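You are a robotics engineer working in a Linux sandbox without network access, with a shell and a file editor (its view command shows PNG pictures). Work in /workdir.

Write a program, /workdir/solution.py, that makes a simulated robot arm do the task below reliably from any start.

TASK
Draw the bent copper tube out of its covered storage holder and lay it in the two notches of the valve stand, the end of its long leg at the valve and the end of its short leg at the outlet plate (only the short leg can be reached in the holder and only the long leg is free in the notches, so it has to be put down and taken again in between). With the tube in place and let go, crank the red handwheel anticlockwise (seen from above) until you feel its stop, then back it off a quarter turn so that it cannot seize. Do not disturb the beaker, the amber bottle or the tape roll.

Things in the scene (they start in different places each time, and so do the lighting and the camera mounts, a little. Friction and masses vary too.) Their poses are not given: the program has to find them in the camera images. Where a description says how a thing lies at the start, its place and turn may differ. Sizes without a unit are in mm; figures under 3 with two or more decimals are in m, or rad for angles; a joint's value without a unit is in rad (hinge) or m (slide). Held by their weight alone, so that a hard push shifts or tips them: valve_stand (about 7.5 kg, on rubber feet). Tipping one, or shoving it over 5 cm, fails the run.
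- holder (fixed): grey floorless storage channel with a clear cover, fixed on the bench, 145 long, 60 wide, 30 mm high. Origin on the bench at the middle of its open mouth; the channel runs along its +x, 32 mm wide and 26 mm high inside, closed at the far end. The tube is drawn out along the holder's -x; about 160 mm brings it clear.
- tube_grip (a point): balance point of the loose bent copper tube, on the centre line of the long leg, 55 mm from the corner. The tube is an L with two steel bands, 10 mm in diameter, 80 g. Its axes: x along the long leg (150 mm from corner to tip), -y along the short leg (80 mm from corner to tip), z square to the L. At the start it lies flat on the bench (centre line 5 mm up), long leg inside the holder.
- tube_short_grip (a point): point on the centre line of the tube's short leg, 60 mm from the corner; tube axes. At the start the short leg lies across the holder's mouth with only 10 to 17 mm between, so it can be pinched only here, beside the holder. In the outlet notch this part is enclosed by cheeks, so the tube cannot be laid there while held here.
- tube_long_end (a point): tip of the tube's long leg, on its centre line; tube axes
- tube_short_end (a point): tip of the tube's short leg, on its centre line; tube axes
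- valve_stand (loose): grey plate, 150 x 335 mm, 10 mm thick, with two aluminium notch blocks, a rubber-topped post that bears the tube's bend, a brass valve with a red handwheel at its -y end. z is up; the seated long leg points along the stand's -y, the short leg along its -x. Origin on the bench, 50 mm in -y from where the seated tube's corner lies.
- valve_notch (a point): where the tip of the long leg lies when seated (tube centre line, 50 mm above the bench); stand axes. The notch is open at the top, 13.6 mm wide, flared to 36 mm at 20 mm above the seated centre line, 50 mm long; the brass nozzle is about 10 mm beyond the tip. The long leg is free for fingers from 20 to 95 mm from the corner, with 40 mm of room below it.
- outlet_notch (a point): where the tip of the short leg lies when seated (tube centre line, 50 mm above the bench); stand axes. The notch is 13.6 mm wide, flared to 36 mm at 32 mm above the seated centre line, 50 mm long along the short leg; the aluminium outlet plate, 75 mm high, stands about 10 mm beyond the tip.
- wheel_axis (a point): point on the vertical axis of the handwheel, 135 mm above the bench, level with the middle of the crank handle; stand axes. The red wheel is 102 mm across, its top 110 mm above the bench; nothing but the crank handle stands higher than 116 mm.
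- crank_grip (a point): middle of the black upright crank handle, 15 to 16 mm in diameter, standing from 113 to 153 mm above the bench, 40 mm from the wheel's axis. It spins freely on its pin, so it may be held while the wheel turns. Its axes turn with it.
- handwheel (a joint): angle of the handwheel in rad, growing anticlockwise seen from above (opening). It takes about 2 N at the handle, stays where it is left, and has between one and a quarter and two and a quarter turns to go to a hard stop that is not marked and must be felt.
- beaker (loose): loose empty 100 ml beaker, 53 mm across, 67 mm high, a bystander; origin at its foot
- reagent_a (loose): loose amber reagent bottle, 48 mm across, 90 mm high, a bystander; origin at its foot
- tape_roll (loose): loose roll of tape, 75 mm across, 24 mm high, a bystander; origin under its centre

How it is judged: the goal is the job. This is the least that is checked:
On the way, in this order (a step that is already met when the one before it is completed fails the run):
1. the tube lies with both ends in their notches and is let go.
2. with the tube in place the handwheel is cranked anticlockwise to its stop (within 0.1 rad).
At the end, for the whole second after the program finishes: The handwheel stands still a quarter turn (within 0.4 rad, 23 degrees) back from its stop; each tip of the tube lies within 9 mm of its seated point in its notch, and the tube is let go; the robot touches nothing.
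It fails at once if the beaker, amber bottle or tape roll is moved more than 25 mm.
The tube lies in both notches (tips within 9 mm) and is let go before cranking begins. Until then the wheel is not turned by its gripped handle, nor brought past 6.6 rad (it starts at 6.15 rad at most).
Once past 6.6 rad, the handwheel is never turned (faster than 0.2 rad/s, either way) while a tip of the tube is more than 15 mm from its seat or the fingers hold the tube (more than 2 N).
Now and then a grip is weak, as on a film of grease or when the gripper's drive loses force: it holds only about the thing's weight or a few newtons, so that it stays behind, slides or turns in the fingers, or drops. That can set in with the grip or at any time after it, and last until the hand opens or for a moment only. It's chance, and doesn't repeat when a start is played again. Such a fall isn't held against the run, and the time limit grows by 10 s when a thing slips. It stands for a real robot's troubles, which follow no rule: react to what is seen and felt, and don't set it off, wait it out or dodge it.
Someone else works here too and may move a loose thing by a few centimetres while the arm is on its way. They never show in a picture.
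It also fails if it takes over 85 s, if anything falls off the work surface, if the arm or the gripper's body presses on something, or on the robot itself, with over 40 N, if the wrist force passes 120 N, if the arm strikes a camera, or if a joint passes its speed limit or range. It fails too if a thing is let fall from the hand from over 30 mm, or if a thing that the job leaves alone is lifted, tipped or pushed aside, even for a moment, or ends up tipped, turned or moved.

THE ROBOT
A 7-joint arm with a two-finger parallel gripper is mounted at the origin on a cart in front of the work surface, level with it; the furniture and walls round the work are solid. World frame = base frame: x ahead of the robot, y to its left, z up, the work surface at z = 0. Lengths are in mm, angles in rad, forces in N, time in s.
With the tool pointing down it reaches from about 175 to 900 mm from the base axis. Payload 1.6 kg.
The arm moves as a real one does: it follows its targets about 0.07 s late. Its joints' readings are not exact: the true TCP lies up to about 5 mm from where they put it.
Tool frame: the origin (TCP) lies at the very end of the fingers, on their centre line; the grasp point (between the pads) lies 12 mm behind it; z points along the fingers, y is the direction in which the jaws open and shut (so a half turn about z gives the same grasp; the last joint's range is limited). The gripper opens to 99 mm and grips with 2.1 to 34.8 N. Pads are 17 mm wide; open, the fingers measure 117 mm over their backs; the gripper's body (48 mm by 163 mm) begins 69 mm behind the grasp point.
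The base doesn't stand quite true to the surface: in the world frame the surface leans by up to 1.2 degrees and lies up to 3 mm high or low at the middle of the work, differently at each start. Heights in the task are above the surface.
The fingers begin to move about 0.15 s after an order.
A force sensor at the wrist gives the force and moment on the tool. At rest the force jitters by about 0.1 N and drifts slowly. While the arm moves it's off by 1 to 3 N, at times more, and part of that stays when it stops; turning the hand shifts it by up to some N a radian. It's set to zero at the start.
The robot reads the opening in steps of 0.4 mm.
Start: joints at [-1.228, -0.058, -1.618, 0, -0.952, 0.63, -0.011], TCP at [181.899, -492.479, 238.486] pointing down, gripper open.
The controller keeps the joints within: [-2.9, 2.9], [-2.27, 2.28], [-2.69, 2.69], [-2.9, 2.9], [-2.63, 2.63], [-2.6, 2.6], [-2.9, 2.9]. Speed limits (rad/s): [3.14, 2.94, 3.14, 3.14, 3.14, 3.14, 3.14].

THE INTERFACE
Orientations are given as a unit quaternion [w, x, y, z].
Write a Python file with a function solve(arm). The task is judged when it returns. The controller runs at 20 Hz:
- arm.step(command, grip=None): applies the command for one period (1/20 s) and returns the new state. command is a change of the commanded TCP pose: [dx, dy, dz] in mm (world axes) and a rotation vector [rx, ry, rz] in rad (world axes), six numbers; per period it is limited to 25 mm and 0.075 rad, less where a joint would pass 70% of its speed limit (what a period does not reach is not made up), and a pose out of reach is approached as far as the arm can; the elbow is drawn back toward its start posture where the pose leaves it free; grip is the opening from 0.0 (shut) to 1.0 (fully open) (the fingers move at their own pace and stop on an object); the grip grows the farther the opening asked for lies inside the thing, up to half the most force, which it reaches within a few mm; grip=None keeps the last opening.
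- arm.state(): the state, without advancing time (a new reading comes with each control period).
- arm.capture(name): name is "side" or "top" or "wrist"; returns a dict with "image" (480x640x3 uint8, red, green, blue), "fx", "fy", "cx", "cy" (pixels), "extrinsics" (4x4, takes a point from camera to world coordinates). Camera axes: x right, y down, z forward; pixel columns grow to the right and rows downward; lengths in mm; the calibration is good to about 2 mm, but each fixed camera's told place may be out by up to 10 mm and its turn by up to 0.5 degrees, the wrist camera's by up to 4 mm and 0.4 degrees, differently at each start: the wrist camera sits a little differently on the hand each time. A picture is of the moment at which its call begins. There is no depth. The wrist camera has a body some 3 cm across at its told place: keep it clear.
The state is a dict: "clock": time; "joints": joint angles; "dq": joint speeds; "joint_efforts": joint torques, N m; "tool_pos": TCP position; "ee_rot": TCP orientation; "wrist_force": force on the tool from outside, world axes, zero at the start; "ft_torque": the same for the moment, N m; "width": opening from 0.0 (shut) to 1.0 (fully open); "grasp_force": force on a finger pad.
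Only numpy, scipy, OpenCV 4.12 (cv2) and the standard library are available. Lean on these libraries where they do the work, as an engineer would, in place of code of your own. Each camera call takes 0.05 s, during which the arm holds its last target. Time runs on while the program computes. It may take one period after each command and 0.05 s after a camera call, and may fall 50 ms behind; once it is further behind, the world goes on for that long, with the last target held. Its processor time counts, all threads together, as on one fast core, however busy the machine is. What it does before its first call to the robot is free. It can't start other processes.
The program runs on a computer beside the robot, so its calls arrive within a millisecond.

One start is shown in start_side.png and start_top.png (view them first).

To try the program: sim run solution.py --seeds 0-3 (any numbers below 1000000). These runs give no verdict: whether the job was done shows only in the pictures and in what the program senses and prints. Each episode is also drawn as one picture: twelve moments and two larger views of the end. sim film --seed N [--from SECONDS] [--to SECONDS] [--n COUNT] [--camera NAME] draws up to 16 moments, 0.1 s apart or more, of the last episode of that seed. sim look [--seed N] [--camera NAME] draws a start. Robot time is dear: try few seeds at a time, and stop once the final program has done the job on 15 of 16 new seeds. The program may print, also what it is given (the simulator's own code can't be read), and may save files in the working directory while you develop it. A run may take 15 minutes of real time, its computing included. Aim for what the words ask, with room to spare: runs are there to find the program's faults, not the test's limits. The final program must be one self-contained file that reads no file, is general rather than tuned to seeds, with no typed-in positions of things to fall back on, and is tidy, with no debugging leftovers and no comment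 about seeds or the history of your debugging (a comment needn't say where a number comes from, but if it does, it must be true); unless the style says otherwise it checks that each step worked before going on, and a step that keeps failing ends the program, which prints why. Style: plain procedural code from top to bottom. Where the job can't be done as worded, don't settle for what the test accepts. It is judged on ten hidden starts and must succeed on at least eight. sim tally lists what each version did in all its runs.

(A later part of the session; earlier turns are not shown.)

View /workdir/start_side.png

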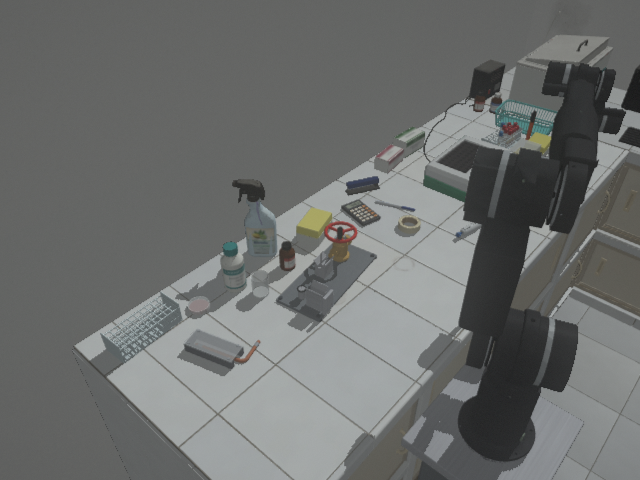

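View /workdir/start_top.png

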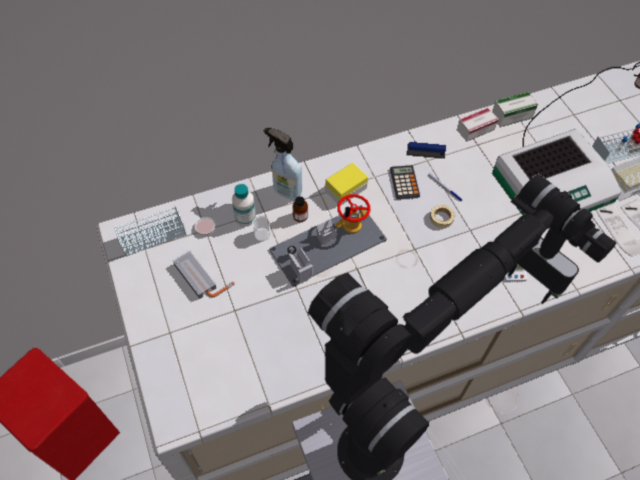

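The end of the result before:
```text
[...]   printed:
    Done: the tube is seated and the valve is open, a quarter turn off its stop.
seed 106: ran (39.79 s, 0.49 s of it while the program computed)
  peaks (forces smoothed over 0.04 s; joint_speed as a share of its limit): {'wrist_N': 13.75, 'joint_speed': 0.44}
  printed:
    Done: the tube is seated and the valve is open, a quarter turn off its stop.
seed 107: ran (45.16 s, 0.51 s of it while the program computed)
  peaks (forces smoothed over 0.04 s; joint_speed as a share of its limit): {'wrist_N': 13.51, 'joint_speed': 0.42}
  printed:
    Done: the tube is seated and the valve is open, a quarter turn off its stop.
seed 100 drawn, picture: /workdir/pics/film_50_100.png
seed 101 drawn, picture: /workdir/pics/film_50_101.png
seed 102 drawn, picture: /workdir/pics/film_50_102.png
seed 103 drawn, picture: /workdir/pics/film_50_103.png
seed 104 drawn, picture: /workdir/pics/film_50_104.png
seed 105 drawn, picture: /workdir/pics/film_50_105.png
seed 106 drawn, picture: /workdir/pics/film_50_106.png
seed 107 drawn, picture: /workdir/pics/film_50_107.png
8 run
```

```bash
cd /workdir; sim run solution.py --seeds 108-115 | tee f2.txt | grep -v drawn; python3 - <<'E'
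import cv2,glob,lib,os
F=[max(glob.glob(f'pics/film_*_{s}.png'),key=os.path.getmtime) for s in range(100,116)]
I=[cv2.imread(f) for f in F]
def tag(im,s): im=im.copy();cv2.putText(im,str(s),(5,45),0,.8,(0,0,255),2);return im
cv2.imwrite('m.png',lib.grid([tag(cv2.resize(i[675:,:600],(480,360)),100+k) for k,i in enumerate(I)],4))
cv2.imwrite('m2.png',lib.grid([tag(cv2.resize(i[755:1025,700:1100],(480,324)),100+k) for k,i in enumerate(I)],4))
E
sim tally solution.py
```

View /workdir/m.png

View /workdir/m2.png

```text
seed 108: ran (43.82 s, 0.52 s of it while the program computed)
  peaks (forces smoothed over 0.04 s; joint_speed as a share of its limit): {'wrist_N': 13.55, 'joint_speed': 0.42}; upsets: ['valve_stand was moved 27 mm at 3.0 s']
  printed:
    Done: the tube is seated and the valve is open, a quarter turn off its stop.
seed 109: ran (41.53 s, 0.33 s of it while the program computed)
  peaks (forces smoothed over 0.04 s; joint_speed as a share of its limit): {'wrist_N': 14.02, 'joint_speed': 0.43}
  printed:
    Done: the tube is seated and the valve is open, a quarter turn off its stop.
seed 110: ran (45.86 s, 0.51 s of it while the program computed)
  peaks (forces smoothed over 0.04 s; joint_speed as a share of its limit): {'wrist_N': 14.14, 'joint_speed': 0.4}
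  printed:
    Done: the tube is seated and the valve is open, a quarter turn off its stop.
seed 111: ran (53.23 s, 1.48 s of it while the program computed)
  peaks (forces smoothed over 0.04 s; joint_speed as a share of its limit): {'wrist_N': 12.56, 'joint_speed': 0.42}
  printed:
    Done: the tube is seated and the valve is open, a quarter turn off its stop.
seed 112: ran (39.31 s, 0.46 s of it while the program computed)
  peaks (forces smoothed over 0.04 s; joint_speed as a share of its limit): {'wrist_N': 13.33, 'joint_speed': 0.42}
  printed:
    Done: the tube is seated and the valve is open, a quarter turn off its stop.
seed 113: ran (43.34 s, 0.49 s of it while the program computed)
  peaks (forces smoothed over 0.04 s; joint_speed as a share of its limit): {'wrist_N': 14.02, 'joint_speed': 0.4}
  printed:
    Done: the tube is seated and the valve is open, a quarter turn off its stop.
seed 114: ran (41.89 s, 0.54 s of it while the program computed)
  peaks (forces smoothed over 0.04 s; joint_speed as a share of its limit): {'wrist_N': 13.38, 'joint_speed': 0.4}
  printed:
    Done: the tube is seated and the valve is open, a quarter turn off its stop.
seed 115: ran (42.29 s, 0.49 s of it while the program computed)
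  peaks (forces smoothed over 0.04 s; joint_speed as a share of its limit): {'wrist_N': 13.22, 'joint_speed': 0.44}
  printed:
    Done: the tube is seated and the valve is open, a quarter turn off its stop.
8 run
versions 1-13: 31 runs
version 14, fl.py: 1 runs, on seeds 30; peak wrist force 13 N, highest fall 0 mm, largest shift of a thing to be left alone 0 mm
version 15, fl.py: 1 runs, on seeds 30; peak wrist force 13 N, highest fall 0 mm, largest shift of a thing to be left alone 0 mm
version 16, inj_32.py: 1 runs, on seeds 32; peak wrist force 10 N, highest fall 14 mm, largest shift of a thing to be left alone 0 mm
version 17, inj_31.py: 1 runs, on seeds 31; peak wrist force 13 N, highest fall 0 mm, largest shift of a thing to be left alone 0 mm
version 18, inj_33.py: 1 runs, on seeds 33; peak wrist force 14 N, highest fall 0 mm, largest shift of a thing to be left alone 0 mm
version 19, inj_30.py: 1 runs, on seeds 30; peak wrist force 13 N, highest fall 50 mm, largest shift of a thing to be left alone 0 mm
version 20, inj_35.py: 1 runs, on seeds 35; peak wrist force 13 N, highest fall 0 mm, largest shift of a thing to be left alone 0 mm
version 21, inj_32.py: 1 runs, on seeds 32; peak wrist force 22 N, highest fall 18 mm, largest shift of a thing to be left alone 0 mm
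version 22, inj_34.py: 1 runs, on seeds 34; peak wrist force 13 N, highest fall 21 mm, largest shift of a thing to be left alone 0 mm
version 23, inj_34.py: 1 runs, on seeds 34; peak wrist force 12 N, highest fall 21 mm, largest shift of a thing to be left alone 0 mm
version 24, inj_32.py: 1 runs, on seeds 32; peak wrist force 14 N, highest fall 24 mm, largest shift of a thing to be left alone 0 mm
version 25, solution.py as it stands: 16 runs, on seeds 100-115; peak wrist force 15 N, highest fall 19 mm, largest shift of a thing to be left alone 0 mm
```

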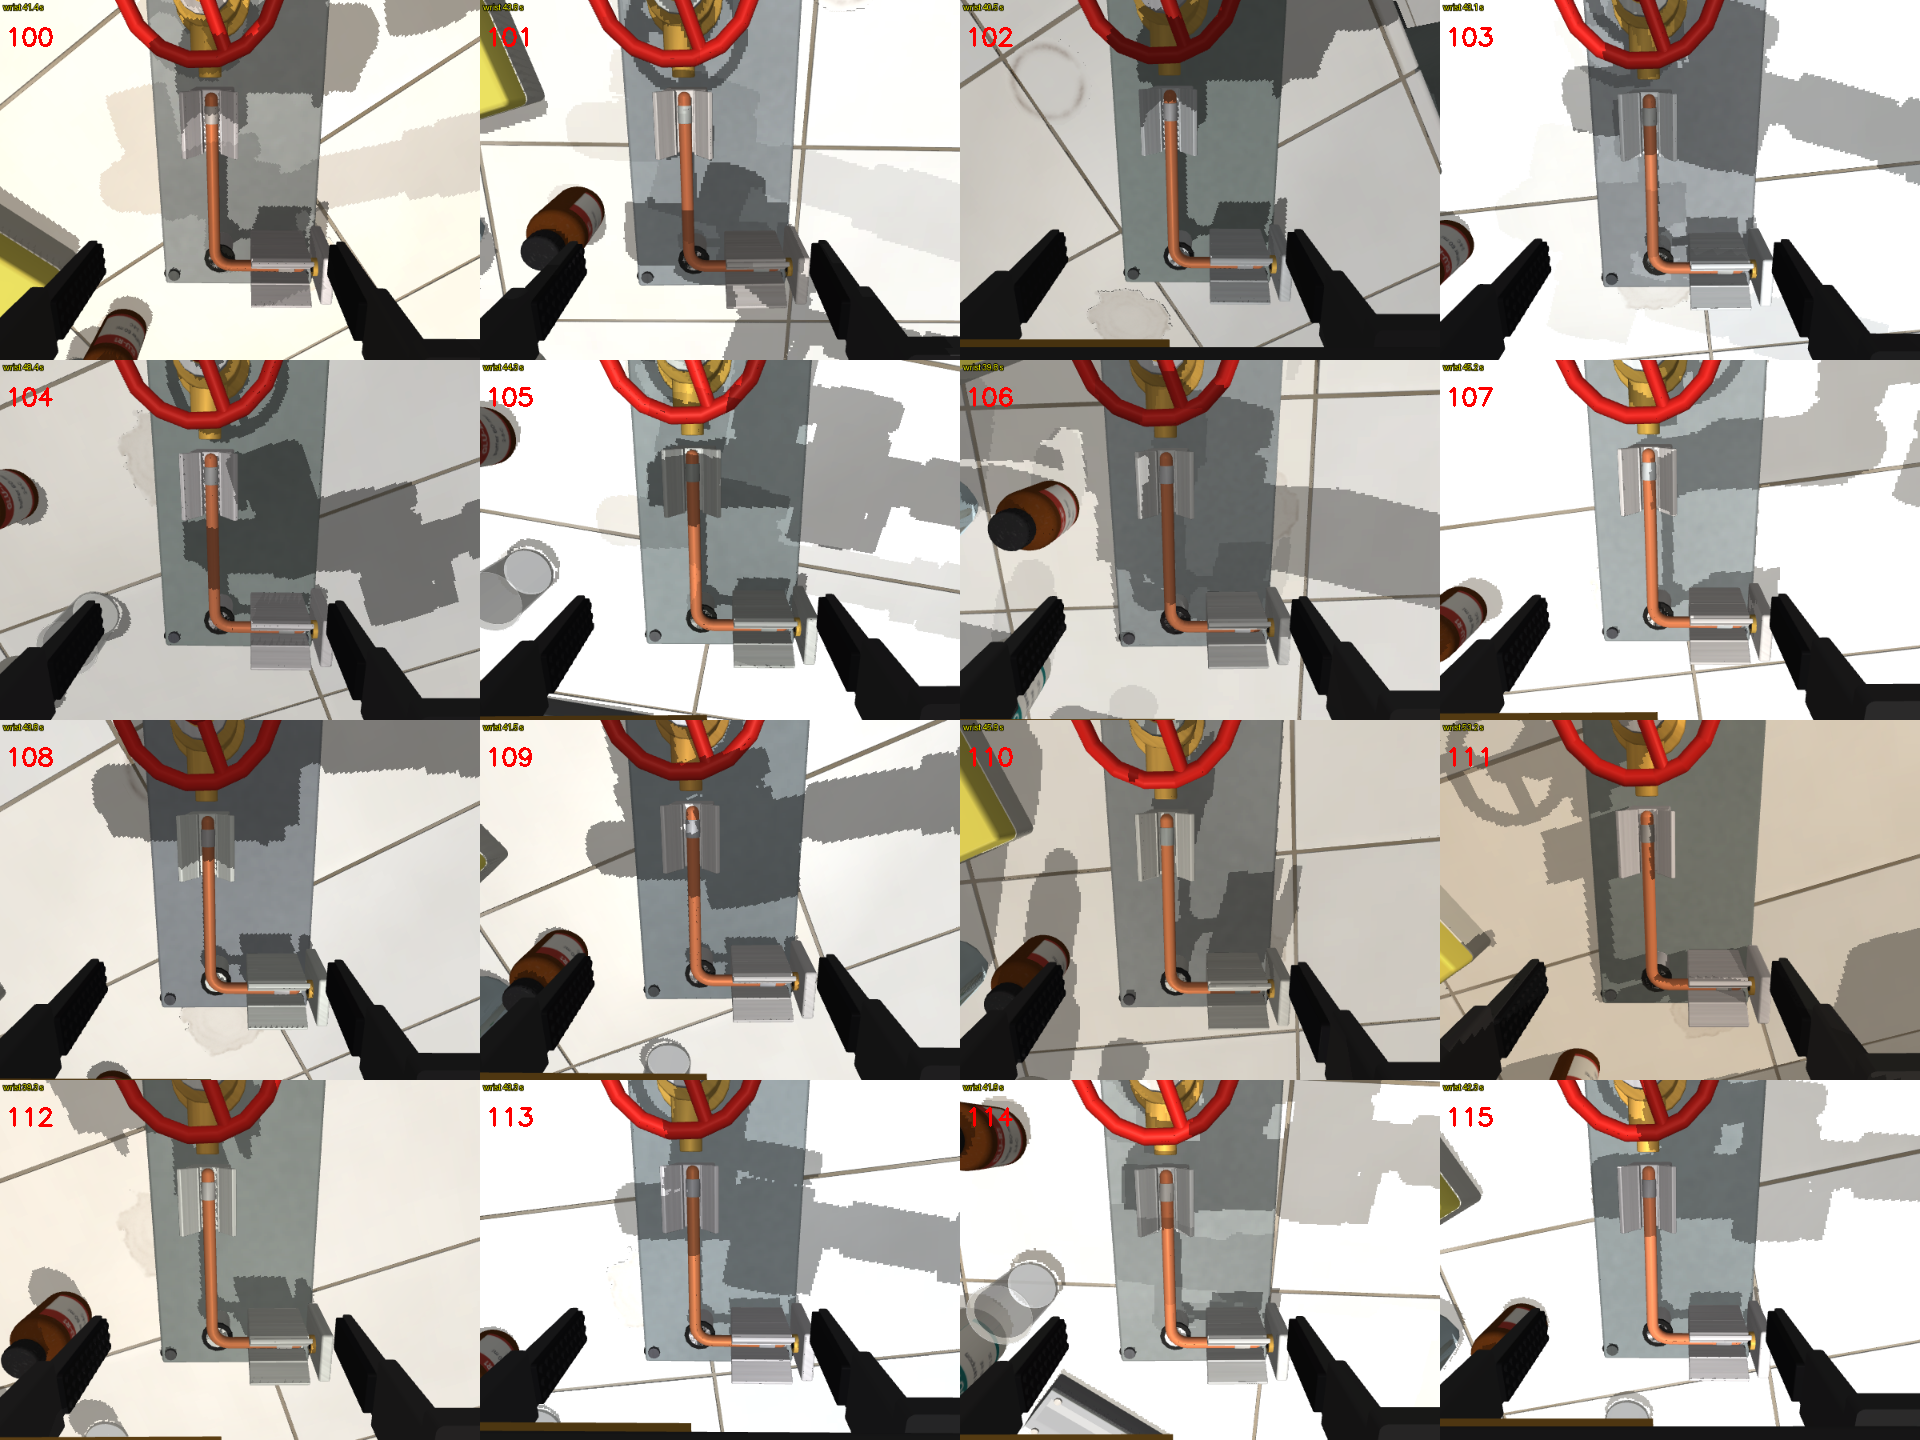

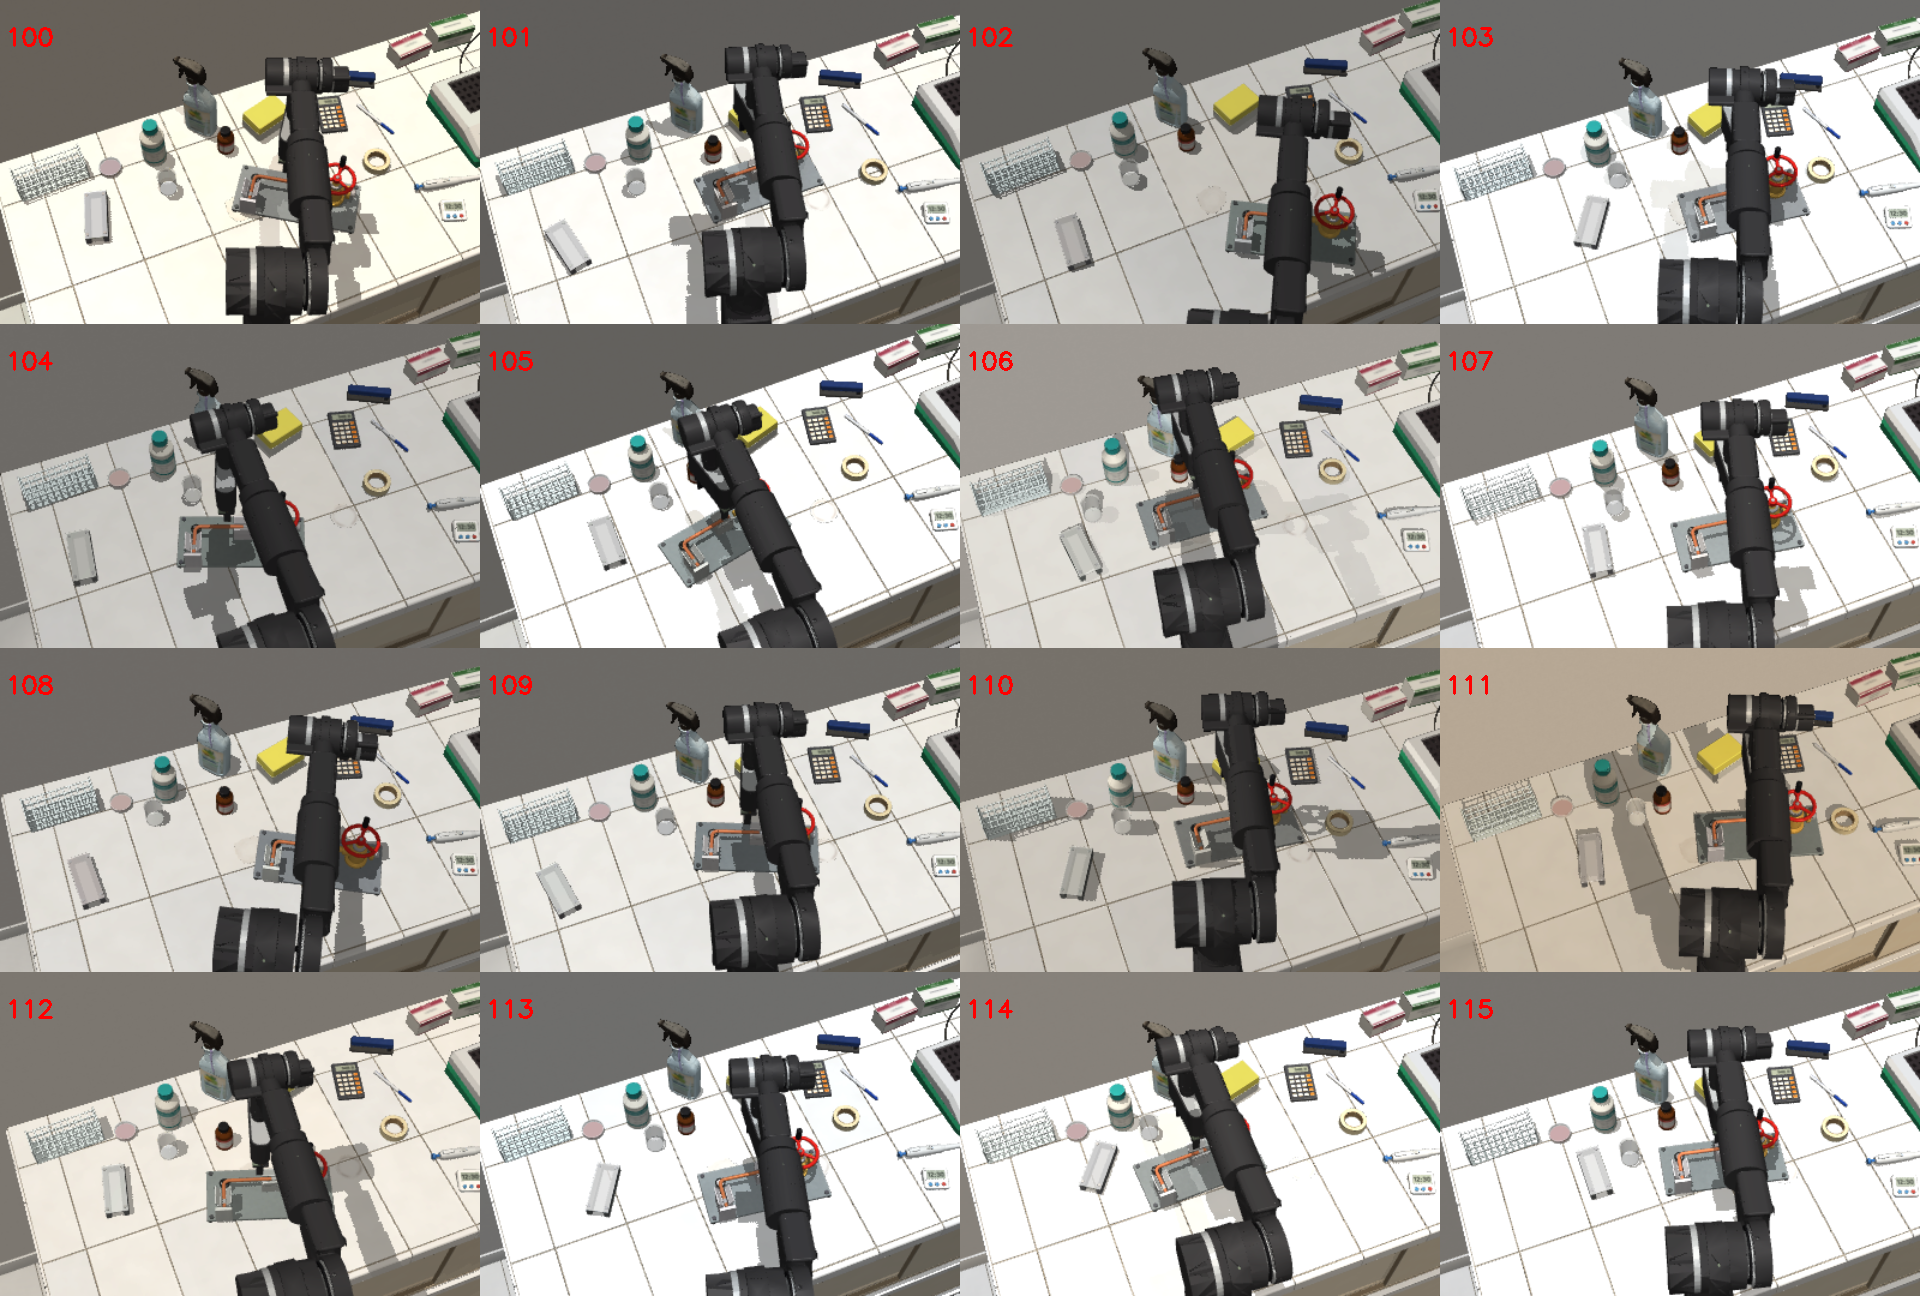

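```bash
cd /workdir; sim film --seed 104 --from 8 --to 26 --n 16 --camera wrist; cp $(ls -t pics/part*|head -1) m.png; sim film --seed 111 --from 8 --to 26 --n 16 --camera wrist; cp $(ls -t pics/part*|head -1) m2.png; mkdir -p dev; mv a? *.sh *.txt e*.py inj_* p0.py p1.py t.py tv.py tr.py sh.py sheet.py ba.py lib.py replay.py dbg*.py fl.py o*.png d dev/ 2>/dev/null; ls
```

View /workdir/m.png

View /workdir/m2.png

```text
picture: /workdir/pics/part_7_104.png
picture: /workdir/pics/part_8_111.png
__pycache__
dev
m.png
m2.png
pics
solution.py
start_side.png
start_top.png
```

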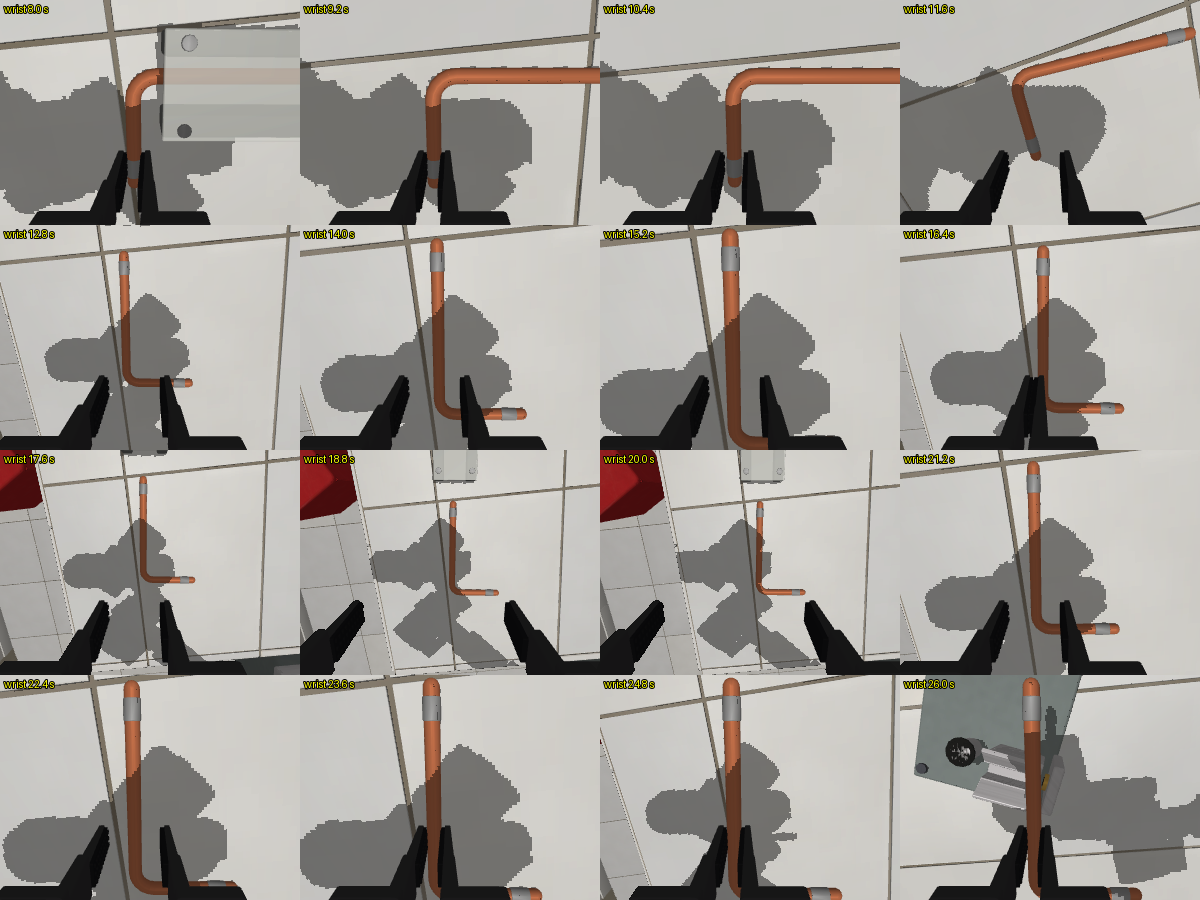

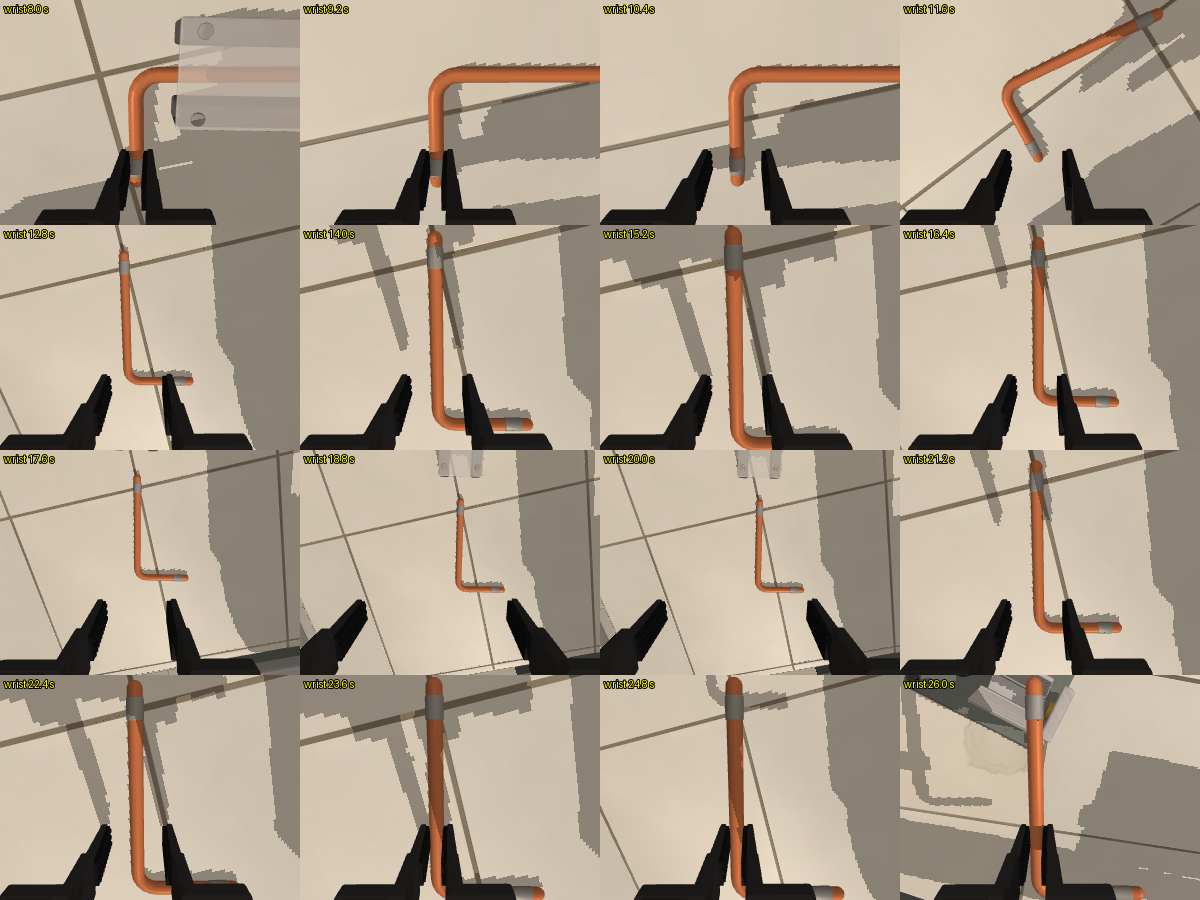

